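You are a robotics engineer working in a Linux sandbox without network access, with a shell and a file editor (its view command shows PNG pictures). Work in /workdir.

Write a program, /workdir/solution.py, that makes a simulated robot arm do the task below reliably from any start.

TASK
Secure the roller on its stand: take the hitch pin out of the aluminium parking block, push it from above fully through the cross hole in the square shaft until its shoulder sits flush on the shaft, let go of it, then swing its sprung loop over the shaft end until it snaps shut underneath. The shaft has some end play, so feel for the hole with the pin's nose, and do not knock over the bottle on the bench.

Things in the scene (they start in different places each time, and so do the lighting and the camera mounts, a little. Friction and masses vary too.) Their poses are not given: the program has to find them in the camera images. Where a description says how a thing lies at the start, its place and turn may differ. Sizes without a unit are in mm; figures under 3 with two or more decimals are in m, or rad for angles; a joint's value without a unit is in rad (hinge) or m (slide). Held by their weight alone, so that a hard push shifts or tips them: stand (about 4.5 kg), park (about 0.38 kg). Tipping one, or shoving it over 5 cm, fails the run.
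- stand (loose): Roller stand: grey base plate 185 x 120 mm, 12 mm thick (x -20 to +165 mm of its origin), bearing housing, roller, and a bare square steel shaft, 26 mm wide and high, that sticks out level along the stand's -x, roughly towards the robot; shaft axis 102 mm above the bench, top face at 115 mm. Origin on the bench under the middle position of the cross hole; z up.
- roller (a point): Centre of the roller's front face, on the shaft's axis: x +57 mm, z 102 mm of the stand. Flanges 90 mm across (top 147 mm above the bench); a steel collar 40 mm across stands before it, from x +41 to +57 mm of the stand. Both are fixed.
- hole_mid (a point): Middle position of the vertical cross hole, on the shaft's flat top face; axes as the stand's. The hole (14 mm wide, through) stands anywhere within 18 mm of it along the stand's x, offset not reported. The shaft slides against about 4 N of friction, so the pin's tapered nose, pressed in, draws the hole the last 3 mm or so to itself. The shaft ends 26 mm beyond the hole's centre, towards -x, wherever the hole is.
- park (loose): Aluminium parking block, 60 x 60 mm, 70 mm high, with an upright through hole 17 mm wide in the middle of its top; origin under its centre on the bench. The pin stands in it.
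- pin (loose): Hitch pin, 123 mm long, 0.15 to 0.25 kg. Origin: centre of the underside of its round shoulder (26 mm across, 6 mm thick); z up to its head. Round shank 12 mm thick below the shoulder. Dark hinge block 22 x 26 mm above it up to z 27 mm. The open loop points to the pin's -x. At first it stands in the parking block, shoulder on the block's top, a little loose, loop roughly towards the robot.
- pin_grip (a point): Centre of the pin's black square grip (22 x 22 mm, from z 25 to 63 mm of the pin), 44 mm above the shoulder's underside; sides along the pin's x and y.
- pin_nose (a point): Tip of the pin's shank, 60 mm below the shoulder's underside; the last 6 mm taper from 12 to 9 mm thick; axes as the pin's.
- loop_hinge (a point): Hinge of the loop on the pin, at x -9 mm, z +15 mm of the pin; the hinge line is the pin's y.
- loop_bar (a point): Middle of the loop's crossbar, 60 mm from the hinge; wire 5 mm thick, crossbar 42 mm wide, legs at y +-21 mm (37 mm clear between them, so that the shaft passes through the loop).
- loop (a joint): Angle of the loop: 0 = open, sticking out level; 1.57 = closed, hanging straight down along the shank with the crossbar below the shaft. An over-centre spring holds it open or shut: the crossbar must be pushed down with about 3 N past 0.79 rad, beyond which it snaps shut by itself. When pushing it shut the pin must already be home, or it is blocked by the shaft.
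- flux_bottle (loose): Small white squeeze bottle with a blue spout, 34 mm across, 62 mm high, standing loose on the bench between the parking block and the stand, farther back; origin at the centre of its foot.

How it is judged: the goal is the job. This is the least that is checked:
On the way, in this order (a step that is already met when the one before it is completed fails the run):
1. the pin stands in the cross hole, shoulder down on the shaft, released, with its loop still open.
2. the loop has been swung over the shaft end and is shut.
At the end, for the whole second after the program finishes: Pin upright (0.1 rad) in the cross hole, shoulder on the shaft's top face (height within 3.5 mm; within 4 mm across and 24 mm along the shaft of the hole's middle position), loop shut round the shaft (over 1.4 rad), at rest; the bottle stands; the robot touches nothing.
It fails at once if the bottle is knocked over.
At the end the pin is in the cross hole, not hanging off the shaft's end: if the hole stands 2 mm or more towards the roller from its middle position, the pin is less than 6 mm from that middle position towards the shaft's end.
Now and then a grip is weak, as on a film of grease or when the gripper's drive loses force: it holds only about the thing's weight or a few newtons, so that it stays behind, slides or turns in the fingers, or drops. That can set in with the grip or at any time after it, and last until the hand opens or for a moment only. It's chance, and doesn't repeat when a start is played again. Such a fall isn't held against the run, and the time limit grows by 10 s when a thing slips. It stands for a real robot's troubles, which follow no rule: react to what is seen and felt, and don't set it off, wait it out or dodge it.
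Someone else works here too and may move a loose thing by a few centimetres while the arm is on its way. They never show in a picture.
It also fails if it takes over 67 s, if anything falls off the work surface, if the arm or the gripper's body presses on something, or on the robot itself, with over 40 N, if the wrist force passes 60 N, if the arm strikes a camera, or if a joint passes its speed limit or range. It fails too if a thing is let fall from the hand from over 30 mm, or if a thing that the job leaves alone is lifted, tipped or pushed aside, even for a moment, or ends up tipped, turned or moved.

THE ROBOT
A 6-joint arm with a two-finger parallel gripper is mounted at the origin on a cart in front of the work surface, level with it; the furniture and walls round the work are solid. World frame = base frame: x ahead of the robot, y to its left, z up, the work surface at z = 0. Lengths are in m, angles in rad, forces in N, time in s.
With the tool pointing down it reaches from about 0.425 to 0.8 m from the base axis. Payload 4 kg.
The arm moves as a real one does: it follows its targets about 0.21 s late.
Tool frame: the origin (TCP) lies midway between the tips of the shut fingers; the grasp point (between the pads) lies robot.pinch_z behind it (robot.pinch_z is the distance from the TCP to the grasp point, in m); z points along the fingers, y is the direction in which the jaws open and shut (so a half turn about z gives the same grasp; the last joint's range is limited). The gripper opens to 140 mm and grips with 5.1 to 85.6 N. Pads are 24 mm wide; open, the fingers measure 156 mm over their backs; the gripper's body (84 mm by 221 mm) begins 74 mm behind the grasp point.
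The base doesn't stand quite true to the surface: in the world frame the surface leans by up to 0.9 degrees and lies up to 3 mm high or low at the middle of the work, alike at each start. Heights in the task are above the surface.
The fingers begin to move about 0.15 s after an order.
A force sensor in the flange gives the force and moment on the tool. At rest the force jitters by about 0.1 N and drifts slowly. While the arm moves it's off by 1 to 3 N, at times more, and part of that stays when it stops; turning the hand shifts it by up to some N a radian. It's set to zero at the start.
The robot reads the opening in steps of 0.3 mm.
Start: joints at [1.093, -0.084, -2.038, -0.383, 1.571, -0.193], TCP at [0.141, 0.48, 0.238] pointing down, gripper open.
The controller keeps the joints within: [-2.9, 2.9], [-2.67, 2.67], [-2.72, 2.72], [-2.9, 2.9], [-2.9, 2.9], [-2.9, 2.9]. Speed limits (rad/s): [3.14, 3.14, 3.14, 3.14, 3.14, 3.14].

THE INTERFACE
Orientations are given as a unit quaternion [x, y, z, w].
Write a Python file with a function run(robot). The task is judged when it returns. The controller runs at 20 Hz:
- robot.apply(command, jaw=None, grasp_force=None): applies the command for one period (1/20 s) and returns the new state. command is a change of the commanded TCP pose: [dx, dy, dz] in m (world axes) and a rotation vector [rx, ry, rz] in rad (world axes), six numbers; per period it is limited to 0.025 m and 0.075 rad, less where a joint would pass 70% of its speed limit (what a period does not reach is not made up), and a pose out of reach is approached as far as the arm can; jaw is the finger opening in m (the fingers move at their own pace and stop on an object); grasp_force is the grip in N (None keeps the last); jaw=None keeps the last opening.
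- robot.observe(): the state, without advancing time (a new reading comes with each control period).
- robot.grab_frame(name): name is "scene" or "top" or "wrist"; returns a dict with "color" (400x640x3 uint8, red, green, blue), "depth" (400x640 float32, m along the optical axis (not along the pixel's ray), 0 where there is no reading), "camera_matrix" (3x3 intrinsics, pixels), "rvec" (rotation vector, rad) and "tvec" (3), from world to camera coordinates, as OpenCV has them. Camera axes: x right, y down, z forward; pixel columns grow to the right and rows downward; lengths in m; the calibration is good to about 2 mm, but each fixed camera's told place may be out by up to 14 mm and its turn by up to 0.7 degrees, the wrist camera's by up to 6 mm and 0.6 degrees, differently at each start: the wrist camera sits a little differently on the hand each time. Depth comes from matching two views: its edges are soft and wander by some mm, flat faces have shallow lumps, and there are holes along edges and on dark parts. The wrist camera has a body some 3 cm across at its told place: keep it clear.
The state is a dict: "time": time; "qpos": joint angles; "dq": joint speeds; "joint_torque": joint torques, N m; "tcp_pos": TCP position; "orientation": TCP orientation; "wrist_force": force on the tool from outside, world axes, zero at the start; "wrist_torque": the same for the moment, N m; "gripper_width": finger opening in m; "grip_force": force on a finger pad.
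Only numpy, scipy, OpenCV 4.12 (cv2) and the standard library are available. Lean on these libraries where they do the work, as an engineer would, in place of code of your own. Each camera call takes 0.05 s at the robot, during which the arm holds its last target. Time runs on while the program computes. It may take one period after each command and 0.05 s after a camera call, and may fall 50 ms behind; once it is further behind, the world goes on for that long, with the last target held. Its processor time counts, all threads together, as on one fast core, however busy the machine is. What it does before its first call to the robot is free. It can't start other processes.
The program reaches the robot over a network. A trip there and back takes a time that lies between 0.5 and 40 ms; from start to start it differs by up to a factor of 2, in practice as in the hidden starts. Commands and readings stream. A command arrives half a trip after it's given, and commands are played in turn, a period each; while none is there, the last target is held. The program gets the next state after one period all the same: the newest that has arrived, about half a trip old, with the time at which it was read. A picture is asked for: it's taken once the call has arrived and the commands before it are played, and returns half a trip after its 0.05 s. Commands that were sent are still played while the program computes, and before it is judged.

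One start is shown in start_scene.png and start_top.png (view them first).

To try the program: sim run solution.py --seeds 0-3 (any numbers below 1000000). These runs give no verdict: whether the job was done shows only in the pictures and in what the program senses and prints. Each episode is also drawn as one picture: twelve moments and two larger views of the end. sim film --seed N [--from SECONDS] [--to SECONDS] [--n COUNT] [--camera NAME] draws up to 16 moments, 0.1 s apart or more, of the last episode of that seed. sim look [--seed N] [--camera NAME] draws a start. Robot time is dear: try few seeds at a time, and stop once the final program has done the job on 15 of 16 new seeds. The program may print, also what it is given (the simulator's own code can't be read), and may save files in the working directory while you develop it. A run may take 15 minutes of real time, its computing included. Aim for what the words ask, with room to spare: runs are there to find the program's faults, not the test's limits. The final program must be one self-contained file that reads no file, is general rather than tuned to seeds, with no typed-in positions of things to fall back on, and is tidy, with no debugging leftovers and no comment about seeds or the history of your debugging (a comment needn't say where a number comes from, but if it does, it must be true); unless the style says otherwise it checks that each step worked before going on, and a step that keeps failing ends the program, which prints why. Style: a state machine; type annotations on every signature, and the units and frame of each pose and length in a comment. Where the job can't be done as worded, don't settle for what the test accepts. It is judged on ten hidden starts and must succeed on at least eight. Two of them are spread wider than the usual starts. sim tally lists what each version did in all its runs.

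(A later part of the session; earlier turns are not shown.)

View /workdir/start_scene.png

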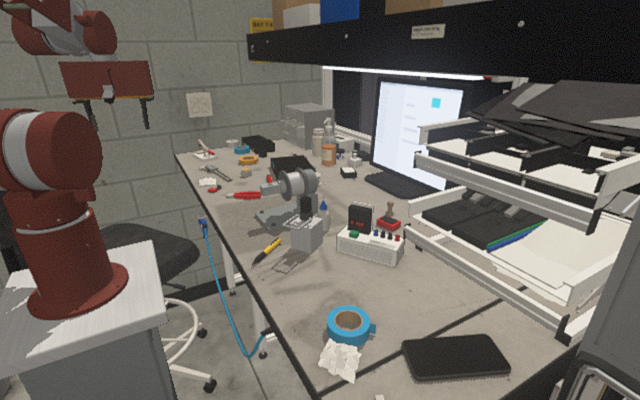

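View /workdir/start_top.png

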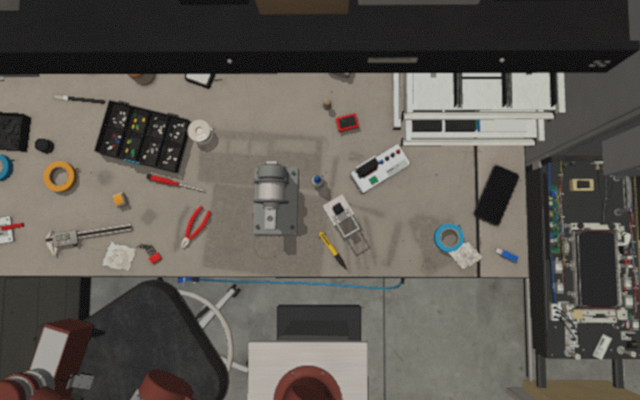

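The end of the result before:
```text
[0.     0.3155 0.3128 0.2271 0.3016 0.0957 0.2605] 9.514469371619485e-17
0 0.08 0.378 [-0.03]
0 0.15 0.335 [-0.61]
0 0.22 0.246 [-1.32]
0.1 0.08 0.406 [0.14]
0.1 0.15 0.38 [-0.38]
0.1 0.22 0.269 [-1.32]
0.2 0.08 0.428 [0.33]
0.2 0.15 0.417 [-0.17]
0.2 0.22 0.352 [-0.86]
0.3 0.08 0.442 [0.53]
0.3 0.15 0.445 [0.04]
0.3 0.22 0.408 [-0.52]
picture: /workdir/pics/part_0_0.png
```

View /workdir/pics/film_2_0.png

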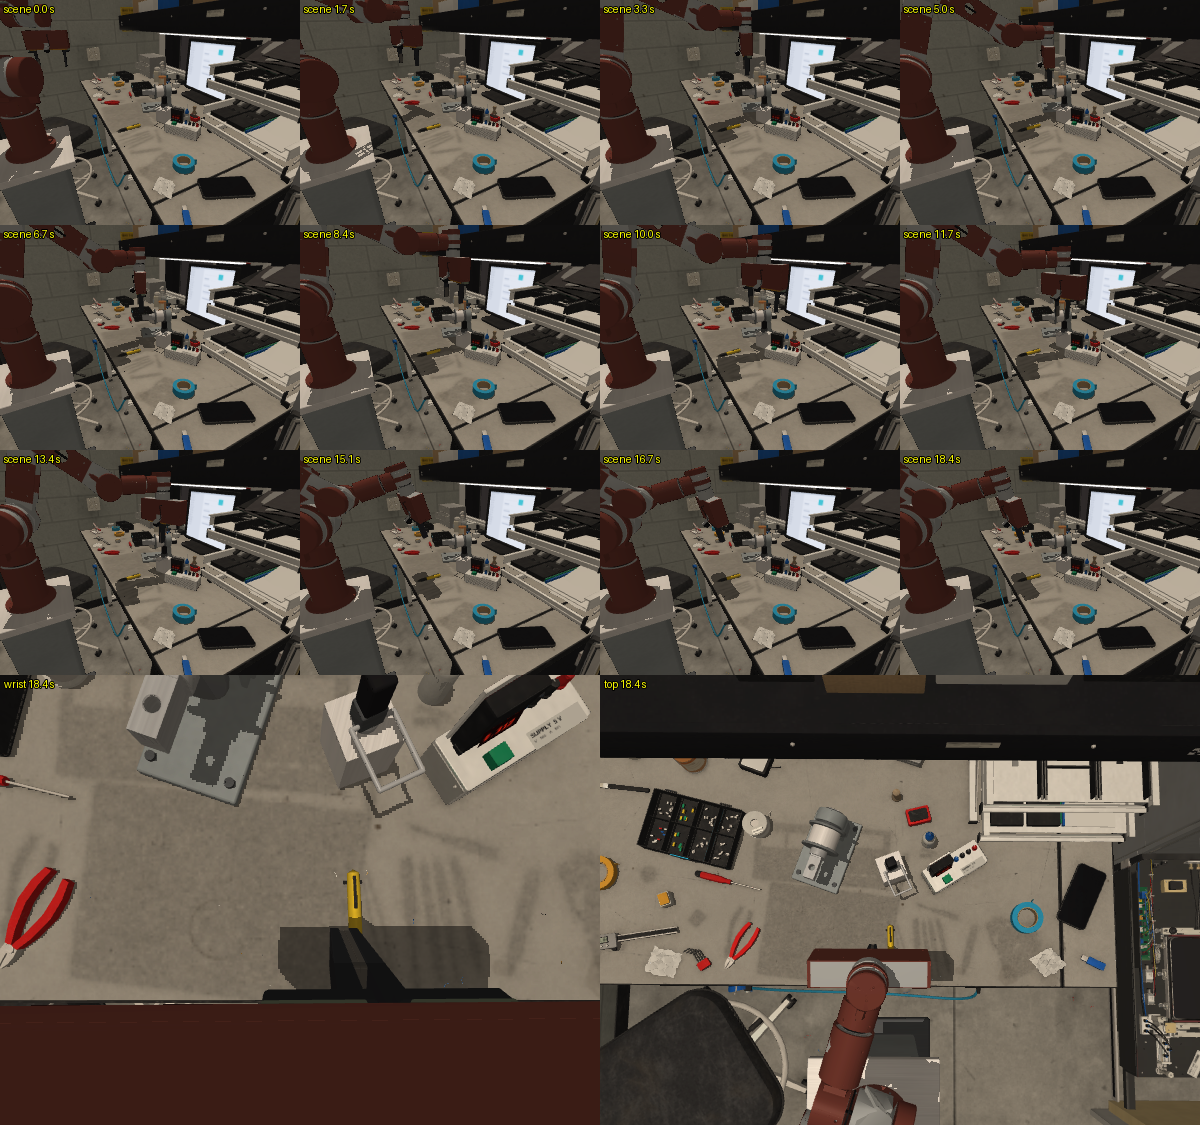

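```bash
cd /workdir; cat > solution.py <<'E'
"""Secure the roller: move the hitch pin from its block into the shaft and shut its loop.

Units are m, rad, N and s. A Pose is a 4x4 matrix; "a_from_b" maps frame b into frame a, and a
pose without such a name is in the world frame. The frames of the pin, the stand and the tool are
those of the task; "hole" is the stand's frame moved to the centre of the cross hole's mouth.
"Height" always means height above the bench as fitted in the same picture.
"""
from __future__ import annotations

from collections import Counter
from dataclasses import dataclass
from enum import Enum, auto
from typing import Any, Callable, Iterable

import cv2
import numpy as np
from scipy import ndimage
from scipy.optimize import least_squares
from scipy.spatial.transform import Rotation
from scipy.special import expit

Array = np.ndarray
Pose = np.ndarray

# Pin (m, pin frame).
GRIP_HALF = 0.011
GRIP_TOP = 0.063
GRIP_WIDTHS = (0.019, 0.029)  # finger openings that fit the grip or the hinge block
FINGERTIP_Z = 0.030  # where the fingertips go: just above the hinge block
SHANK_LENGTH = 0.060
SHANK_RADIUS = 0.006
TAPER_LENGTH = 0.006
HINGE_X, HINGE_Z = -0.009, 0.015
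LOOP_LENGTH = 0.060
LOOP_HALF = 0.021
WIRE_RADIUS = 0.0025

# Stand and parking block (m; heights above the bench, others in the hole frame).
SHAFT_TOP = 0.115
SHAFT_HALF = 0.013
SHAFT_END = -0.026
HOLE_RADIUS = 0.007
PARK_TOP = 0.070

# Hand (m, tool frame).
FINGER_FRONT = 0.0125  # x of the finger faces that the wrist camera sees
BODY_HALF = 0.042  # half size of the gripper's body in x
BODY_Z = -0.0855  # z of the body's underside
JAW_CLEAR = 0.056  # opening that passes round the grip
JAW_LOOK = 0.110  # opening that leaves the loop in view
GRIP_FORCE = 50.0  # N

PERIOD = 0.05  # s
CARRY_HEIGHT = 0.150  # m, of the pin's nose: above everything on the way
TRAVEL_Z = 0.225  # m, world z of the empty hand's TCP between places
BUMP_FORCE = 15.0  # N, change of force that stops a move near things
MAX_TRIES = 4  # failures of one step before the program gives up
# Where the nose is tried, one after the other (m, x and y in the hole frame).
PROBES = ((0.0, 0.0), (0.0035, 0.0), (-0.0035, 0.0), (0.0, 0.003), (0.0, -0.003))


class StepFailed(Exception):
    """A step did not work; `resume` is the state from which to try again."""

    def __init__(self, reason: str, resume: State) -> None:
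        super().__init__(reason)
        self.resume = resume


# ---------------------------------------------------------------------------------- geometry

def make_pose(position: Iterable[float] = (0, 0, 0), yaw: float = 0.0, pitch: float = 0.0) -> Pose:
    """Pose at `position` (m, parent frame), turned about z and then about its own y (rad)."""
    pose = np.eye(4)
    pose[:3, :3] = Rotation.from_euler("ZY", [yaw, pitch]).as_matrix()
    pose[:3, 3] = list(position)
    return pose


def hand_pose(frame: Pose, position: Iterable[float], lean: float = 0.0) -> Pose:
    """Tool pointing down at `position` (m, in `frame`), its body leaning to -x by `lean` (rad)."""
    return frame @ make_pose(position, pitch=-lean) @ np.diag([1.0, -1.0, -1.0, 1.0])


def shifted(pose: Pose, offset: Iterable[float]) -> Pose:
    """`pose` moved by `offset` (m, world axes)."""
    return make_pose(offset) @ pose


def into(frame: Pose, points: Array) -> Array:
    """World `points` (m) expressed in `frame`."""
    return (points - frame[:3, 3]) @ frame[:3, :3]


def yaw_of(pose: Pose) -> float:
    """Heading of the pose's x axis (rad, world)."""
    return float(np.arctan2(pose[1, 0], pose[0, 0]))


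def level_gap(a: Pose, b: Pose) -> float:
    """Horizontal distance between two poses (m)."""
    return float(np.linalg.norm(a[:2, 3] - b[:2, 3]))


def twist(start: Pose, goal: Pose) -> Array:
    """Translation (m) and rotation vector (rad) from `start` to `goal`, world axes."""
    turn = Rotation.from_matrix(goal[:3, :3] @ start[:3, :3].T).as_rotvec()
    return np.r_[goal[:3, 3] - start[:3, 3], turn]


def box_distance(points: Array, low: Iterable[float], high: Iterable[float]) -> Array:
    """Signed distance of `points` to an axis-parallel box, negative inside (m, same frame)."""
    beyond = np.maximum(np.array(low) - points, points - np.array(high))
    return np.linalg.norm(np.maximum(beyond, 0), axis=-1) + np.minimum(beyond.max(axis=-1), 0)


# --------------------------------------------------------------------------------------- arm

class Arm:
    """Smooth, optionally guarded motion on top of the robot's incremental commands."""

    def __init__(self, robot: Any) -> None:
        self.robot = robot
        self.state: dict[str, Any] = robot.observe()
        self.target: Pose = self.pose  # commanded TCP pose, world
        self.force_zero: Array = np.zeros(3)  # N, world axes

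    @property
    def pose(self) -> Pose:
        """Measured TCP pose, world."""
        pose = make_pose(self.state["tcp_pos"])
        pose[:3, :3] = Rotation.from_quat(self.state["orientation"]).as_matrix()
        return pose

    @property
    def force(self) -> Array:
        """Force on the tool since the last tare (N, world axes)."""
        return self.state["wrist_force"] - self.force_zero

    @property
    def width(self) -> float:
        """Finger opening (m)."""
        return float(self.state["gripper_width"])

    def step(self, change: Array, jaw: float | None = None) -> None:
        """Change the target for one period (m and rad, world axes); `jaw` is an opening (m)."""
        self.state = self.robot.apply(change, jaw=jaw, grasp_force=GRIP_FORCE)
        self.target[:3, 3] += change[:3]
        self.target[:3, :3] = Rotation.from_rotvec(change[3:]).as_matrix() @ self.target[:3, :3]

    def hold(self, periods: int = 1, jaw: float | None = None) -> None:
        """Keep the target, and start the fingers towards `jaw` (m) if it is given."""
        for _ in range(periods):
            self.step(np.zeros(6), jaw)

    def set_jaw(self, opening: float) -> None:
        """Move the fingers to `opening` (m) and wait until they stop."""
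        self.hold(5, opening)
        for _ in range(20):
            before = self.width
            self.hold(2)
            if abs(self.width - before) < 0.0005:
                return

    def tare(self) -> None:
        """Take the present force as zero."""
        readings = []
        for _ in range(3):
            self.hold()
            readings.append(self.state["wrist_force"])
        self.force_zero = np.mean(readings, axis=0)

    def bumped(self) -> bool:
        """Whether the tool presses on something."""
        return bool(np.linalg.norm(self.force) > BUMP_FORCE)

    def relax(self) -> None:
        """Take back the part of the target that the arm has not reached."""
        change = twist(self.target, self.pose)
        periods = int(max(np.linalg.norm(change[:3]) / 0.015, np.linalg.norm(change[3:]) / 0.05)) + 1
        for _ in range(periods):
            self.step(change / periods)

    def settle(self, stop: Callable[[], bool] | None = None) -> bool:
        """Wait for the arm to come to rest; False if `stop` fired first."""
        for period in range(24):
            self.hold()
            if stop is not None and stop():
                self.relax()
                return False
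            if period >= 4 and np.abs(self.state["dq"]).max() < 0.012:
                break
        return True

    def glide(self, goal: Pose, speed: float = 0.25, stop: Callable[[], bool] | None = None) -> bool:
        """Move the target to `goal` (world) at a mean `speed` (m/s); False if `stop` fired."""
        change = twist(self.target, goal)
        length, angle = np.linalg.norm(change[:3]), np.linalg.norm(change[3:])
        duration = max(length / speed, angle / 0.8, np.sqrt(6 * length / 1.5), 0.15)
        phase = np.linspace(0, 1, int(np.ceil(duration / PERIOD)) + 1)
        for share in np.diff(phase ** 2 * (3 - 2 * phase)):
            self.step(change * share)
            if stop is not None and stop():
                self.relax()
                return False
        return True

    def move(self, goal: Pose, speed: float = 0.25, stop: Callable[[], bool] | None = None) -> bool:
        """Go to `goal` (world) through free space and rest there; False if `stop` fired."""
        for _ in range(2):
            if not (self.glide(goal, speed, stop) and self.settle(stop)):
                return False
            error = twist(self.pose, goal)
            if np.linalg.norm(error[:3]) < 0.0015 and np.linalg.norm(error[3:]) < 0.005:
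                break
            self.target = self.pose
        return True

    def rise(self, z: float) -> None:
        """Go straight up to at least world `z` (m)."""
        if self.target[2, 3] < z - 0.002:
            self.glide(shifted(self.target, (0, 0, z - self.target[2, 3])), 0.15)

    def press_down(self, z: float, speed: float, limit: float, stop: Callable[[], bool]) -> bool:
        """Lower the TCP to world `z` (m) at `speed` (m/s), giving way to sideways forces.

        Returns True once `z` is reached, False if the arm stalls at `limit` (N) or `stop` fires.
        """
        heights = []  # m, world z of the TCP in each period
        for _ in range(int((abs(self.pose[2, 3] - z) / speed + 3.0) / PERIOD)):
            force = self.force
            heights.append(self.pose[2, 3])
            if heights[-1] <= z:
                return True
            stalled = len(heights) > 8 and heights[-8] - heights[-1] < 0.0003
            if stop() or (stalled and force[2] > 0.7 * limit):
                return False
            sideways = force[:2] - np.clip(force[:2], -1.5, 1.5)  # N, beyond the sensor's drift
            give = np.clip(0.0006 * sideways, -0.006, 0.006)  # m/s
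            descent = speed * np.clip(2 * (1 - force[2] / limit), -1, 1)  # m/s
            self.step(np.r_[give, -descent, 0, 0, 0] * PERIOD)
        return False


# -------------------------------------------------------------------------------- perception

@dataclass
class View:
    """One depth picture as points in the world frame (m)."""

    points: Array  # rows x columns x 3
    valid: Array  # rows x columns, True where there is a reading
    eye: Array  # the camera's centre
    bench: Array  # a, b, c of the bench plane z = a x + b y + c
    height: Array  # rows x columns, above that plane
    tool: Pose  # TCP pose when the picture was taken

    def frame_at(self, xy: Array, height: float, yaw: float) -> Pose:
        """Upright frame at `xy` (m, world), `height` (m) above the bench."""
        return make_pose((*xy, self.bench @ (*xy, 1.0) + height), yaw)

    def cast(self, frame: Pose, pixels: Array) -> Array:
        """Where the rays of the masked `pixels` meet the xy plane of `frame` (m, in `frame`)."""
        eye = into(frame, self.eye)
        rays = into(frame, self.points[pixels]) - eye
        return eye[:2] - rays[:, :2] * (eye[2] / rays[:, 2:])


def make_view(frame: dict[str, Array], tool: Pose, correction: Array) -> View:
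    """Turn a camera frame into a View; `correction` (m, world) is added to the camera's place."""
    depth, matrix = frame["depth"], frame["camera_matrix"]
    rotation = cv2.Rodrigues(frame["rvec"])[0]
    eye = correction - rotation.T @ np.ravel(frame["tvec"])
    rows, columns = np.indices(depth.shape, dtype=np.float32)
    rays = np.dstack([columns, rows, np.ones_like(depth)])
    points = rays * depth[..., None] @ np.float32(np.linalg.inv(matrix).T @ rotation) + np.float32(eye)
    valid = depth > 0

    sample = points[::5, ::5][valid[::5, ::5]]
    sample = sample[np.abs(sample[:, 2]) < 0.04]
    design = np.c_[sample[:, :2], np.ones(len(sample))]
    bench = np.array([0.0, 0.0, np.median(sample[:, 2]) if len(sample) else 0.0])
    for band in (0.012, 0.008, 0.005, 0.003, 0.003):  # m
        near = np.abs(design @ bench - sample[:, 2]) < band
        if near.sum() > 100:
            bench = np.linalg.lstsq(design[near], sample[near, 2], rcond=None)[0]
    height = points @ np.float32([-bench[0], -bench[1], 1.0]) - np.float32(bench[2])
    return View(points, valid, eye, bench, height, tool)


def measure_camera_error(view: View, opening: float) -> Array | None:
    """Shift (m, tool frame) that puts the open fingers of a wrist view where they really are."""
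    points = into(view.tool, view.points[view.valid])
    points = points[(np.abs(points[:, 2] + 0.015) < 0.03) & (np.abs(points[:, 0]) < 0.03)]
    errors = []
    for side in (-1.0, 1.0):
        x, y, z = points[np.abs(side * points[:, 1] - opening / 2) < 0.022].T
        y = side * y
        middle = np.abs(z + 0.025) < 0.013
        if middle.sum() < 100:
            return None
        pad = np.median(y[middle & (x < np.percentile(x[middle], 60))])
        front = np.median(x[middle & (y > pad + 0.003) & (y < pad + 0.007)])
        tip = np.percentile(z[np.abs(y - pad) < 0.001], 99)
        errors.append((FINGER_FRONT - front, side * (opening / 2 - pad), -tip))
    error = np.mean(errors, axis=0)
    return error if np.all(np.abs(error) < 0.012) else None


def samples(xs: Iterable[float], ys: Iterable[float], height: float, radius: float = 0.0) -> Array:
    """Grid of top-surface points (given in mm, returned in m), flat or on a cylinder along x."""
    return np.array([(x, y, height + np.sqrt(max(radius ** 2 - y ** 2, 0)))
                     for x in xs for y in ys]) / 1000


# Top surfaces as x, y in the thing's frame and height. The first point of each is its anchor.
STAND_SHAPE = np.vstack([
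    samples((85, 70, 78, 92, 100), (0, -12, 12, -24, 24), 102, 33),  # roller
    samples((60, 110), (-30, -15, 0, 15, 30), 102, 45),  # flanges
    samples((125, 135, 145), (-24, 0, 24), 102, 35),  # bearing housing
    samples((49,), (-10, 0, 10), 102, 20),  # collar
    samples(range(-4, 40, 8), (-8, 8), 115),  # shaft
    samples(range(-12, 40, 12), (-50, -28, 28, 50), 12),  # base plate
    samples(range(70, 160, 20), (-54, 54), 12),
])
PARKED_PIN_SHAPE = np.vstack([
    samples((0, -5, 5), (0, -5, 5), 133),  # grip
    samples((22,), (-20, -10, 0, 10, 20), 70),  # block
    samples((0, 10), (-23, 23), 70),
    samples((-69,), (-16, -8, 0, 8, 16), 85),  # loop
    samples((-40, -50, -60), (-21, 21), 85),
    samples((-46, -54), (-6, 6), 0),  # bench, through the loop and round the block
    samples((44,), (-20, 0, 20), 0),
    samples((-20, 0, 20), (-44, 44), 0),
])


def match_shape(view: View, shape: Array, pixels: Array) -> Pose | None:
    """Rough pose on the bench (world) at which `shape` best fits the masked `pixels`."""
    cell, cap = 0.004, 0.02  # m: size of a height-map cell, largest misfit that counts
    pixels = pixels & view.valid & (view.height > -0.02) & (view.height < 0.16)
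    if not pixels.any():
        return None
    xy = view.points[pixels][:, :2]
    corner = xy.min(axis=0) - 0.15
    index = ((xy - corner) / cell).astype(int)
    size = index.max(axis=0) + int(0.15 / cell)
    flat = np.ravel_multi_index(index.T, size)
    counts = np.bincount(flat, minlength=size.prod())
    heights = np.bincount(flat, view.height[pixels], size.prod()) / np.maximum(counts, 1)
    heights = np.where(counts > 0, heights, np.nan).astype(np.float32)
    anchors = np.flatnonzero(ndimage.binary_dilation(
        (np.abs(heights - shape[0, 2]) < 0.008).reshape(size)))
    if not len(anchors):
        return None

    best_cost, best = 0.62 * cap, None
    for yaw in np.arange(-1.3, 1.31, 0.05):
        turn = make_pose(yaw=yaw)[:2, :2]
        steps = np.rint((shape[:, :2] - shape[0, :2]) @ turn.T / cell).astype(int) @ (size[1], 1)
        misfit = np.minimum(np.abs(heights[anchors[:, None] + steps] - np.float32(shape[:, 2])), cap)
        cost = np.nan_to_num(misfit, nan=0.75 * cap).mean(axis=1)
        if cost.min() < best_cost:
            anchor = corner + cell * (np.array(np.unravel_index(anchors[cost.argmin()], size)) + 0.5)
            best_cost, best = cost.min(), view.frame_at(anchor - turn @ shape[0, :2], 0.0, yaw)
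    return best


def find_stand(view: View, near: Pose) -> Pose | None:
    """Rough pose (world) of the stand in a wrist view, round the pose `near`."""
    centre = (near @ (0.06, 0, 0, 1))[:2]
    pixels = np.linalg.norm(view.points[..., :2] - np.float32(centre), axis=-1) < 0.19
    return match_shape(view, STAND_SHAPE, pixels)


def fit_outline(xy: Array, inside: Array, distance: Callable[[Array], Array],
                turn: bool) -> tuple[Pose, float]:
    """Fit an outline, given by its signed `distance`, to plane points `xy` (m) marked in or out.

    Returns the outline's pose in the plane's frame and the share of points it gets wrong.
    """
    def residual(params: Array) -> Array:
        x, y, swell, yaw = params  # mm, mm, mm, rad
        local = (xy - (x / 1000, y / 1000)) @ make_pose(yaw=yaw * turn)[:2, :2]
        return np.r_[expit((swell / 1000 - distance(local)) / 0.0007) - inside, 0.5 * swell, 0.1 * yaw]

    fit = least_squares(residual, np.zeros(4), x_scale=(1, 1, 1, 0.03), max_nfev=25)
    pose = make_pose((fit.x[0] / 1000, fit.x[1] / 1000, 0), fit.x[3] * turn)
    return pose, float(np.mean(np.abs(fit.fun[:-2]) > 0.5))


def find_hole(view: View, stand: Pose) -> Pose | None:
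    """Pose (world) of the cross hole's mouth, from the outline of the shaft's top face."""
    def outline(xy: Array) -> Array:
        face = box_distance(xy, (SHAFT_END, -SHAFT_HALF), (1.0, SHAFT_HALF))
        return np.maximum(face, HOLE_RADIUS - np.linalg.norm(xy, axis=1))

    on_top = view.valid & (np.abs(view.height - SHAFT_TOP) < 0.004)
    face = into(stand, view.points[on_top])
    face = face[(np.abs(face[:, 1]) < 0.022) & (face[:, 0] > -0.052) & (face[:, 0] < 0.035)]
    if len(face) < 300:
        return None
    end = np.percentile(face[:, 0], 1.5)
    centre = np.median(face[face[:, 0] < end + 0.04, 1])
    hole = view.frame_at((stand @ (end - SHAFT_END, centre, 0, 1))[:2], SHAFT_TOP, yaw_of(stand))

    pixels = view.valid & (view.height < SHAFT_TOP + 0.01)
    xy = view.cast(hole, pixels)
    near = box_distance(xy, (SHAFT_END - 0.006, -0.019), (0.018, 0.019)) < 0
    if near.sum() < 500:
        return None
    fit, wrong = fit_outline(xy[near], on_top[pixels][near], outline, turn=True)
    return hole @ fit if wrong < 0.1 else None


def loop_points(view: View, pin: Pose) -> Array:
    """Points (m, pin frame) round the pin at the level of an open loop."""
    points = into(pin, view.points[view.valid])
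    points = points[np.abs(points[:, 2] - HINGE_Z - WIRE_RADIUS) < 0.006]
    return points[np.abs(np.linalg.norm(points[:, :2], axis=1) - 0.057) < 0.024]


def loop_heading(view: View, pin: Pose) -> float | None:
    """Turn of the pin (rad, about z of the frame `pin`) that fits its open loop, if one is seen."""
    xy = loop_points(view, pin)[:, :2]
    turns = np.arange(-1.2, 1.2, 0.01)
    scores = []
    for turn in turns:
        local = xy @ make_pose(yaw=turn)[:2, :2]
        wire = box_distance(local, (HINGE_X - LOOP_LENGTH, -LOOP_HALF), (0.0, LOOP_HALF))
        within = (wire < -0.008).sum()
        scores.append(np.exp(-(wire[local[:, 0] < -0.02] / 0.003) ** 2).sum() - within)
    return float(turns[np.argmax(scores)]) if max(scores) > 60 else None


def find_grip(view: View, near: Pose, heights: tuple[float, float]) -> Pose | None:
    """Pose (world, turned like `near`) of the upright pin nearest to `near`, from its grip's top.

    `heights` (m) is the range in which the pin's shoulder may be.
    """
    band = (view.valid & (view.height > heights[0] + GRIP_TOP - 0.005)
            & (view.height < heights[1] + GRIP_TOP + 0.005)
            & (np.linalg.norm(view.points[..., :2] - np.float32(near[:2, 3]), axis=-1) < 0.12))
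    joined = cv2.morphologyEx(band.astype(np.uint8), cv2.MORPH_CLOSE, np.ones((3, 3), np.uint8))
    count, labels, stats, _ = cv2.connectedComponentsWithStats(joined)
    found = []
    for label in range(1, count):
        if stats[label, cv2.CC_STAT_AREA] < 150:
            continue
        blob = band & (labels == label)
        top = float(np.percentile(view.height[blob], 75))
        xy = view.points[blob & (np.abs(view.height - top) < 0.003)][:, :2]
        if len(xy) < 100:
            continue
        centre, sides, _ = cv2.minAreaRect(np.float32(xy * 1000))
        if 17 < min(sides) and max(sides) < 29:
            found.append(view.frame_at(np.array(centre) / 1000, top - GRIP_TOP, yaw_of(near)))
    return min(found, key=lambda pin: level_gap(pin, near), default=None)


def find_open_pin(view: View, near: Pose, heights: tuple[float, float]) -> Pose | None:
    """Like find_grip, but turned as the pin's open loop shows; None if no such loop is seen."""
    pin = find_grip(view, near, heights)
    turn = None if pin is None else loop_heading(view, pin)
    return None if turn is None else pin @ make_pose(yaw=turn)


def find_held_pin(view: View) -> Pose | None:
    """tool_from_pin of the pin between the fingers, from the top and front of its grip."""
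    upright = hand_pose(view.tool, (0, 0, 0))  # at the TCP, x ahead, z towards the wrist
    points = into(upright, view.points[view.valid])
    points = points[box_distance(points, (-0.03, -0.007, -0.03), (0.03, 0.007, 0.05)) < 0][:, ::2]
    if len(points) < 100:
        return None

    def residual(params: Array) -> Array:
        x, z, pitch = params  # m, m, rad: centre of the grip's top, and its turn
        local = (points - (x, z)) @ make_pose(pitch=pitch)[::2, ::2][:2, :2]
        return box_distance(local, (-GRIP_HALF, -GRIP_TOP), (GRIP_HALF, 0.0))

    top = np.percentile(points[:, 1], 85)
    fit = min((least_squares(residual, (0.0, top, pitch), loss="cauchy", f_scale=0.0005,
                             x_scale=(0.001, 0.001, 0.03), max_nfev=30)
               for pitch in (0.0, -0.3, 0.3)), key=lambda result: result.cost)
    if np.mean(np.abs(fit.fun) < 0.0015) < 0.5:
        return None
    x, z, pitch = fit.x
    pin = upright @ make_pose((x, 0, z), pitch=pitch) @ make_pose((0, 0, -GRIP_TOP))
    return np.linalg.inv(view.tool) @ pin


def nose_correction(view: View, pin: Pose) -> Array:
    """Offset (m, pin frame) of the nose's outline from where the world pose `pin` puts it."""
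    section = pin @ make_pose((0, 0, TAPER_LENGTH - SHANK_LENGTH))
    eye = into(section, view.eye)[:2]
    along = eye / np.linalg.norm(eye)

    def outline(xy: Array) -> Array:  # the shank above the section hides what lies behind it
        return np.linalg.norm(xy - np.minimum(xy @ along, 0)[:, None] * along, axis=1) - SHANK_RADIUS

    xy = view.cast(section, view.valid)
    near = (np.linalg.norm(xy, axis=1) < 0.011) & (xy @ along > -0.002)
    inside = into(section, view.points[view.valid][near])[:, 2] > -0.02
    if not 15 < inside.sum() < 0.7 * near.sum():
        return np.zeros(3)
    fit, wrong = fit_outline(xy[near], inside, outline, turn=False)
    return fit[:3, 3] if wrong < 0.1 and np.linalg.norm(fit[:3, 3]) < 0.004 else np.zeros(3)


def hanging_legs(view: View, pin: Pose) -> int:
    """Number of points where the legs of a shut loop hang beside the shaft."""
    points = into(pin, view.points[view.valid])
    points[:, 1] = np.abs(points[:, 1])
    return int(np.sum(box_distance(points, (-0.017, 0.017, -0.045), (-0.001, 0.026, 0.02)) < 0))


# ----------------------------------------------------------------------------- state machine

class State(Enum):
    SURVEY = auto()
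    LOOK_AT_PIN = auto()
    GRASP = auto()
    LIFT = auto()
    LOOK_AT_HOLE = auto()
    FEEL_FOR_HOLE = auto()
    PUSH_HOME = auto()
    RELEASE = auto()
    CHECK_PIN = auto()
    SHUT_LOOP = auto()
    CHECK_LOOP = auto()
    FIND_LOST_PIN = auto()
    DONE = auto()


class Job:
    """One method per state; each checks its own result and returns the next state."""

    def __init__(self, robot: Any) -> None:
        self.robot = robot
        self.arm = Arm(robot)
        self.camera_error: Array = np.zeros(3)  # m, tool frame
        self.park: Pose = np.eye(4)  # world; where the pin stands in the block
        self.pin: Pose = np.eye(4)  # world; where the pin was last seen standing
        self.stand: Pose = np.eye(4)  # world
        self.hole: Pose = np.eye(4)  # world
        self.tool_from_pin: Pose = np.eye(4)
        self.loop_overtravel = 0.0  # rad, added to the push after one that fell short

    def run(self) -> None:
        """Step through the states until the job is done or one step keeps failing."""
        failures: Counter[State] = Counter()
        state = State.SURVEY
        while state is not State.DONE:
            print(f"{self.arm.state['time']:5.1f} s  {state.name}")
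            try:
                state = getattr(self, state.name.lower())()
            except StepFailed as failure:
                failures[state] += 1
                print(f"         {state.name} failed: {failure}")
                if failures[state] >= MAX_TRIES or failure.resume is State.DONE:
                    print(f"Giving up in {state.name}: {failure}")
                    return
                state = failure.resume
        print("Done: the pin is home and its loop is shut.")

    # Helpers.

    def look(self, camera: str = "wrist") -> View:
        """Take a picture with the arm at rest."""
        frame = self.robot.grab_frame(camera)
        self.arm.state = self.robot.observe()
        tool = self.arm.pose
        correction = tool[:3, :3] @ self.camera_error if camera == "wrist" else np.zeros(3)
        return make_view(frame, tool, correction)

    def look_down_on(self, pin: Pose) -> View:
        """Take the empty hand above the standing `pin` (world) and take a picture."""
        goal = hand_pose(pin, (-0.025, 0, GRIP_TOP + 0.045))
        if level_gap(goal, self.arm.target) > 0.1:
            self.arm.rise(TRAVEL_Z)
            self.arm.glide(shifted(goal, (0, 0, max(TRAVEL_Z - goal[2, 3], 0))), 0.3)
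        else:
            self.arm.rise(goal[2, 3] - 0.015)
        self.arm.hold(jaw=JAW_LOOK)
        self.arm.move(goal)
        return self.look()

    def pin_lost(self) -> bool:
        """Whether the fingers have shut on nothing."""
        return self.arm.width < GRIP_WIDTHS[0]

    def require_pin(self) -> None:
        """Fail the step if the pin has left the fingers."""
        if self.pin_lost():
            raise StepFailed("the pin has slipped out of the fingers", State.FIND_LOST_PIN)

    def tool_for_nose(self, position: Iterable[float]) -> Pose:
        """TCP pose (world) that holds the pin upright, its nose at `position` (m, hole frame)."""
        pin = self.hole @ make_pose(position) @ make_pose((0, 0, SHANK_LENGTH))
        return pin @ np.linalg.inv(self.tool_from_pin)

    def nose_depth(self) -> float:
        """How far the nose is below the shaft's top face (m)."""
        nose = self.arm.pose @ self.tool_from_pin @ (0, 0, -SHANK_LENGTH, 1)
        return float(self.hole[2, 3] - nose[2])

    def move_with_pin(self, goal: Pose, speed: float) -> None:
        """Carry the pin to the TCP pose `goal` (world) at a mean `speed` (m/s)."""
        arrived = self.arm.move(goal, speed, lambda: self.pin_lost() or self.arm.bumped())
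        self.require_pin()
        if not arrived:
            self.arm.rise(self.arm.target[2, 3] + 0.02)
            raise StepFailed("the pin ran into something", State.LOOK_AT_HOLE)

    # States.

    def survey(self) -> State:
        """Find the stand and the pin from above, and calibrate the wrist camera on the fingers."""
        self.arm.settle()
        self.arm.target = self.arm.pose
        self.camera_error = np.zeros(3)
        error = measure_camera_error(self.look(), self.arm.width)
        if error is None:
            raise StepFailed("the wrist camera does not see the fingers", State.SURVEY)
        self.camera_error = error

        view = self.look("top")
        reach = np.linalg.norm(view.points[..., :2], axis=-1)
        workspace = (reach < 0.9) & (view.points[..., 0] > 0.25)
        stand = match_shape(view, STAND_SHAPE, workspace)
        park = match_shape(view, PARKED_PIN_SHAPE, workspace)
        if stand is None or park is None:
            raise StepFailed("the stand or the parked pin is not in the top view", State.SURVEY)
        self.stand = make_pose((*stand[:2, 3], 0), yaw_of(stand))
        self.hole = shifted(self.stand, (0, 0, SHAFT_TOP))
        self.park = make_pose((*park[:2, 3], PARK_TOP), yaw_of(park))
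        return State.LOOK_AT_PIN

    def look_at_pin(self) -> State:
        """Measure the parked pin with the wrist camera, from close above it."""
        for _ in range(3):
            view = self.look_down_on(self.park)
            pin = find_grip(view, self.park, (PARK_TOP, PARK_TOP))
            if pin is None:
                raise StepFailed("the pin does not stand in the block", State.FIND_LOST_PIN)
            turn = loop_heading(view, pin)
            gap = level_gap(pin, self.park)
            self.park = self.pin = pin @ make_pose(yaw=turn or 0.0)
            if turn is not None and gap < 0.025:
                return State.GRASP
        raise StepFailed("the pin's loop is not to be seen", State.LOOK_AT_PIN)

    def grasp(self) -> State:
        """Take the standing pin by its grip, with the jaws along the hinge line."""
        arm = self.arm
        in_shaft = level_gap(self.pin, self.hole) < 0.03
        retry = State.CHECK_PIN if in_shaft else State.LOOK_AT_PIN
        arm.hold(jaw=JAW_CLEAR)
        arm.move(hand_pose(self.pin, (0, 0, GRIP_TOP + 0.012)))
        view = self.look()
        height = float(self.pin[2, 3] - view.frame_at(self.pin[:2, 3], 0, 0)[2, 3])
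        pin = find_grip(view, self.pin, (height, height))
        if pin is None or level_gap(pin, self.pin) > 0.005:
            raise StepFailed("the pin is no longer where it was seen", retry)
        goal = hand_pose(pin, (0, 0, FINGERTIP_Z))
        arm.tare()
        if not arm.move(goal, 0.06, arm.bumped):
            raise StepFailed("the fingers met something on the way down", retry)
        arm.set_jaw(0.0)
        if not GRIP_WIDTHS[0] < arm.width < GRIP_WIDTHS[1]:
            arm.set_jaw(JAW_CLEAR)
            raise StepFailed("the fingers did not shut on the grip", retry)
        self.pin = pin
        self.tool_from_pin = np.linalg.inv(arm.pose) @ pin
        return State.PUSH_HOME if in_shaft else State.LIFT

    def lift(self) -> State:
        """Draw the pin out of the block, checking on the way that it comes with the hand."""
        arm = self.arm
        start = arm.target.copy()
        arm.move(shifted(start, (0, 0, 0.025)), 0.1)
        held = None if self.pin_lost() else find_held_pin(self.look())
        if held is None or abs(held[2, 3] - self.tool_from_pin[2, 3]) > 0.003:
            if held is not None:
                arm.move(shifted(start, (0, 0, max(held[2, 3] - self.tool_from_pin[2, 3], 0))), 0.06)
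            arm.set_jaw(JAW_CLEAR)
            raise StepFailed("the pin slid in the fingers", State.LOOK_AT_PIN)
        arm.glide(shifted(start, (0, 0, CARRY_HEIGHT - PARK_TOP + SHANK_LENGTH)), 0.2, self.pin_lost)
        self.require_pin()
        return State.LOOK_AT_HOLE

    def look_at_hole(self) -> State:
        """Hold the pin before the shaft's end and measure the hole and the nose in one picture."""
        for _ in range(3):
            viewpoint = self.tool_for_nose((-0.055, 0.015, CARRY_HEIGHT - SHAFT_TOP))
            self.arm.rise(viewpoint[2, 3] - 0.01)
            self.arm.move(viewpoint, 0.25, self.pin_lost)
            self.require_pin()
            view = self.look()
            held = find_held_pin(view)
            if held is None:
                self.require_pin()
                raise StepFailed("the pin is not seen between the fingers", State.LOOK_AT_HOLE)
            self.tool_from_pin = held @ make_pose(nose_correction(view, view.tool @ held))
            stand = find_stand(view, self.stand)
            if stand is None:
                raise StepFailed("the stand is not in the wrist view", State.LOOK_AT_HOLE)
            self.stand = stand
            hole = find_hole(view, stand)
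            self.hole = shifted(stand, (0, 0, SHAFT_TOP)) if hole is None else hole
            if hole is not None and into(hole, view.tool[:3, 3])[0] < -0.036:
                return State.FEEL_FOR_HOLE
        raise StepFailed("the cross hole is not to be seen", State.LOOK_AT_HOLE)

    def feel_for_hole(self) -> State:
        """Press the nose gently on the shaft, at and round the hole as seen, until it sinks in."""
        arm = self.arm
        arm.tare()
        arm.glide(self.tool_for_nose((0, 0, 0.02)), 0.15, self.pin_lost)
        for probe in PROBES:
            self.move_with_pin(self.tool_for_nose((*probe, 0.004)), 0.08)
            view = self.look()
            stand, held = find_stand(view, self.stand), find_held_pin(view)
            self.require_pin()
            if stand is None or level_gap(stand, self.stand) > 0.012:
                raise StepFailed("the stand has been moved", State.LOOK_AT_HOLE)
            if held is None or np.linalg.norm(held[:3, 3] - self.tool_from_pin[:3, 3]) > 0.005:
                raise StepFailed("the pin has shifted in the fingers", State.LOOK_AT_HOLE)
            arm.tare()
            sunk = arm.press_down(arm.pose[2, 3] + self.nose_depth() - 0.010, 0.010, 8.0, self.pin_lost)
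            self.require_pin()
            if sunk:
                return State.PUSH_HOME
            print(f"         the nose stops {self.nose_depth() * 1000:.1f} mm deep")
            arm.glide(self.tool_for_nose((*probe, 0.004)), 0.05)
        raise StepFailed("the nose does not find the hole", State.LOOK_AT_HOLE)

    def push_home(self) -> State:
        """Push the pin down the hole until its shoulder is felt to land on the shaft."""
        arm = self.arm
        seat = arm.pose[2, 3] + self.nose_depth() - SHANK_LENGTH  # m, world z of the TCP when home
        lowest = self.hole[2, 3] + FINGERTIP_Z - 0.008  # the same, the fingers on the hinge block
        arm.press_down(seat + 0.009, 0.025, 16.0, self.pin_lost)
        free = arm.press_down(min(seat, lowest) - 0.002, 0.010, 12.0, self.pin_lost)
        self.require_pin()
        if free or arm.pose[2, 3] > seat + 0.003:
            depth = self.nose_depth()
            arm.relax()
            arm.glide(shifted(arm.target, (0, 0, max(depth, 0) + 0.01)), 0.06, self.pin_lost)
            reason = "meets no shaft" if free else f"sticks {depth * 1000:.0f} mm deep"
            raise StepFailed(f"the pin {reason}", State.LOOK_AT_HOLE)
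        return State.RELEASE

    def release(self) -> State:
        """Take the load off the pin and let go of it."""
        self.arm.relax()
        self.arm.hold(3)
        self.arm.set_jaw(JAW_CLEAR)
        if self.arm.width < JAW_CLEAR - 0.005:
            raise StepFailed("the fingers do not open", State.RELEASE)
        self.pin = make_pose((*(self.arm.pose @ self.tool_from_pin)[:2, 3], self.hole[2, 3]),
                             yaw_of(self.hole))
        return State.CHECK_PIN

    def check_pin(self) -> State:
        """See that the pin stands flush in the shaft with its open loop in line with it."""
        view = self.look_down_on(self.pin)
        pin = find_open_pin(view, self.pin, (SHAFT_TOP, SHAFT_TOP + 0.02))
        stand = find_stand(view, self.stand)
        if pin is None or stand is None:
            raise StepFailed("no pin with an open loop stands in the shaft", State.FIND_LOST_PIN)
        along, across, height = into(stand, pin[:3, 3])
        if abs(along) > 0.026 or abs(across) > 0.008:
            raise StepFailed("the pin stands beside the hole", State.FIND_LOST_PIN)
        self.stand, self.pin = stand, pin
        self.hole = view.frame_at(pin[:2, 3], SHAFT_TOP, yaw_of(stand))
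        if height > SHAFT_TOP + 0.003:
            raise StepFailed(f"the pin stands {(height - SHAFT_TOP) * 1000:.0f} mm proud", State.GRASP)
        return State.SHUT_LOOP

    def shut_loop(self) -> State:
        """Push the crossbar down its arc with the shut fingertips until it snaps over."""
        arm, pin = self.arm, self.pin
        # Leaning back keeps the gripper's body off the pin's head, as far as the reach allows.
        reach = np.linalg.norm((pin @ (HINGE_X - LOOP_LENGTH, 0, 0, 1))[:2])
        lean = float(np.clip((reach - 0.385) / 0.3, 0.06, 0.25))
        nearest = -GRIP_HALF - 0.011 - BODY_HALF * np.cos(lean) - BODY_Z * np.sin(lean)  # m, pin x

        def on_bar(angle: float, above: float = 0.0) -> Pose:
            x = min(HINGE_X - LOOP_LENGTH * np.cos(angle) - 0.003, nearest)
            z = HINGE_Z - LOOP_LENGTH * np.sin(angle) + WIRE_RADIUS + above
            return hand_pose(pin, (x, 0, z), lean)

        arm.hold(jaw=0.0)
        arm.glide(on_bar(0.0, 0.07))
        arm.move(on_bar(0.0, 0.010), 0.12)
        arm.tare()
        blocked = False
        for angle in np.arange(-0.15, 1.02 + self.loop_overtravel, 0.03):
            arm.step(twist(arm.target, on_bar(angle)))
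            blocked = arm.bumped()
            if blocked:
                break
        blocked = blocked or not arm.settle(arm.bumped)
        arm.glide(on_bar(0.3), 0.1)
        arm.glide(on_bar(0.0, 0.07), 0.15)
        if blocked:
            raise StepFailed("the loop is blocked", State.CHECK_PIN)
        return State.CHECK_LOOP

    def check_loop(self) -> State:
        """See that the pin is still home and that its loop hangs round the shaft."""
        view = self.look_down_on(self.pin)
        pin = find_grip(view, self.pin, (SHAFT_TOP, SHAFT_TOP))
        if pin is None:
            raise StepFailed("the pin is no longer home", State.CHECK_PIN)
        if loop_heading(view, pin) is not None:
            self.loop_overtravel += 0.06
            raise StepFailed("the loop has sprung open again", State.CHECK_PIN)
        if hanging_legs(view, pin) < 10:
            raise StepFailed("the loop does not hang beside the shaft", State.SHUT_LOOP)
        return State.DONE

    def find_lost_pin(self) -> State:
        """Look for the pin after it has left the fingers."""
        self.arm.set_jaw(JAW_CLEAR)
        raise StepFailed("not found", State.DONE)


def run(robot: Any) -> None:
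    """Do the job."""
    Job(robot).run()
E
cat > dev/wrap.py <<'E'
import numpy as np, pickle, time, sys, types, os, traceback
sol=types.ModuleType('sol');sys.modules['sol']=sol
exec(compile(open('/workdir/solution.py').read(),'solution.py','exec'),sol.__dict__)
class Rec:
    def __init__(s,r): s.r=r;s.log=[];s.fr=[];s.pinch_z=r.pinch_z
    def observe(s): return s.r.observe()
    def apply(s,c,jaw=None,grasp_force=None):
        st=s.r.apply(c,jaw=jaw,grasp_force=grasp_force);s.log.append((np.array(c),jaw,st));return st
    def grab_frame(s,n):
        f=s.r.grab_frame(n);s.fr.append((n,f,s.r.observe()));return f
def fmt(v):
    if isinstance(v,np.ndarray) and v.shape==(4,4): return f"{(v[:3,3]*1e3).round(1)} yaw {sol.yaw_of(v):.3f} zx {v[0,2]:.3f} zz {v[2,2]:.2f}"
    if isinstance(v,np.ndarray): return str((v*1e3).round(1))
    return str(v)
def trace(n):
    f=getattr(sol,n)
    def g(*a,**k):
        r=f(*a,**k);print('            .',n,fmt(r));return r
    setattr(sol,n,g)
for n in 'measure_camera_error match_shape find_hole find_grip loop_heading find_held_pin nose_correction hanging_legs'.split():
    if hasattr(sol,n): trace(n)
def run(robot,patch=None):
    r=Rec(robot);job=sol.Job(r)
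    if patch: patch(job,r)
    try: job.run()
    except Exception: print(traceback.format_exc())
    finally:
        os.makedirs('/workdir/dev/rec',exist_ok=True)
        n=len(os.listdir('/workdir/dev/rec'));name='/workdir/dev/rec/%03d_%d.pkl'%(n,os.getpid())
        pickle.dump((r.log,r.fr,job.camera_error),open(name,'wb'));print(name)
E
sim run dev/wrap.py --seeds 0-1
```

```text
seed 0: ran (12.82 s, 0.08 s of it while the program computed)
  peaks (forces smoothed over 0.04 s; joint_speed as a share of its limit): {'wrist_N': 1.25, 'joint_speed': 0.22}
  printed:
      0.0 s  SURVEY
                . measure_camera_error [ 5.6 -1.9  5.5]
                . match_shape [601.  159.2   8.4] yaw -0.500 zx 0.000 zz 1.00
                . match_shape [611.6 -37.6  10.3] yaw -1.300 zx 0.000 zz 1.00
      0.4 s  LOOK_AT_PIN
                . find_grip [605.4 -38.6  69.3] yaw -1.300 zx 0.000 zz 1.00
                . loop_heading None
                . find_grip [605.1 -38.7  69.2] yaw -1.300 zx 0.000 zz 1.00
                . loop_heading None
                . find_grip [604.7 -38.5  69.3] yaw -1.300 zx 0.000 zz 1.00
                . loop_heading None
             LOOK_AT_PIN failed: the pin's loop is not to be seen
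      6.4 s  LOOK_AT_PIN
                . find_grip [604.9 -38.7  69.3] yaw -1.300 zx 0.000 zz 1.00
                . loop_heading None
                . find_grip [605.3 -38.6  69.3] yaw -1.300 zx 0.000 zz 1.00
                . loop_heading None
                . find_grip [605.1 -38.1  69.3] yaw -1.300 zx 0.000 zz 1.00
                . loop_heading None
             LOOK_AT_PIN failed: the pin's loop is not to be seen
      7.9 s  LOOK_AT_PIN
                . find_grip [605.2 -38.4  69.3] yaw -1.300 zx 0.000 zz 1.00
                . loop_heading None
                . find_grip [604.9 -38.5  69.4] yaw -1.300 zx 0.000 zz 1.00
                . loop_heading None
                . find_grip [605.  -38.6  69.3] yaw -1.300 zx 0.000 zz 1.00
                . loop_heading None
             LOOK_AT_PIN failed: the pin's loop is not to be seen
      9.9 s  LOOK_AT_PIN
                . find_grip [605.1 -38.6  69.2] yaw -1.300 zx 0.000 zz 1.00
                . loop_heading None
                . find_grip [605.  -38.7  69.3] yaw -1.300 zx 0.000 zz 1.00
                . loop_heading None
                . find_grip [605.  -38.5  69.4] yaw -1.300 zx 0.000 zz 1.00
                . loop_heading None
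             LOOK_AT_PIN failed: the pin's loop is not to be seen
    Giving up in LOOK_AT_PIN: the pin's loop is not to be seen
    /workdir/dev/rec/000_1181.pkl
seed 1: ran (28.47 s, 0.6 s of it while the program computed)
  peaks (forces smoothed over 0.04 s; joint_speed as a share of its limit): {'wrist_N': 12.12, 'joint_speed': 0.48}
  printed:
      0.0 s  SURVEY
                . measure_camera_error [5.  3.8 5.2]
                . match_shape [533.1 231.6  -4.2] yaw 0.250 zx 0.000 zz 1.00
                . match_shape [ 475.4 -175.4   -4. ] yaw -0.100 zx 0.000 zz 1.00
      0.4 s  LOOK_AT_PIN
                . find_grip [ 481.6 -188.3   69.8] yaw -0.100 zx 0.000 zz 1.00
                . loop_heading -0.06999999999999895
      4.5 s  GRASP
                . find_grip [ 482.2 -189.1   69.7] yaw -0.170 zx 0.000 zz 1.00
      7.5 s  LIFT
                . find_held_pin [-0.1  0.  30. ] yaw 0.000 zx -0.008 zz -1.00
      9.5 s  LOOK_AT_HOLE
                . find_held_pin [-0. -0. 30.] yaw -0.000 zx -0.010 zz -1.00
                . nose_correction [-1.  -0.2  0. ]
                . match_shape [541.6 199.6  -3.8] yaw 0.350 zx 0.000 zz 1.00
                . find_hole [533.2 202.7 111.1] yaw 0.303 zx 0.000 zz 1.00
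     11.7 s  FEEL_FOR_HOLE
                . match_shape [540.3 201.1  -3.6] yaw 0.350 zx 0.000 zz 1.00
                . find_held_pin [ 0.  0. 30.] yaw -0.000 zx -0.008 zz -1.00
     15.5 s  PUSH_HOME
     18.2 s  RELEASE
     19.0 s  CHECK_PIN
                . find_grip [536.4 203.6 111.1] yaw 0.303 zx 0.000 zz 1.00
                . loop_heading 0.09000000000000119
                . match_shape [540.3 201.1  -3.7] yaw 0.350 zx 0.000 zz 1.00
     20.5 s  SHUT_LOOP
     25.6 s  CHECK_LOOP
                . find_grip [536.7 203.6 111.1] yaw 0.393 zx 0.000 zz 1.00
                . loop_heading None
                . hanging_legs 95
    Done: the pin is home and its loop is shut.
    /workdir/dev/rec/001_1182.pkl
seed 0 drawn, picture: /workdir/pics/film_5_0.png
seed 1 drawn, picture: /workdir/pics/film_5_1.png
2 run
```

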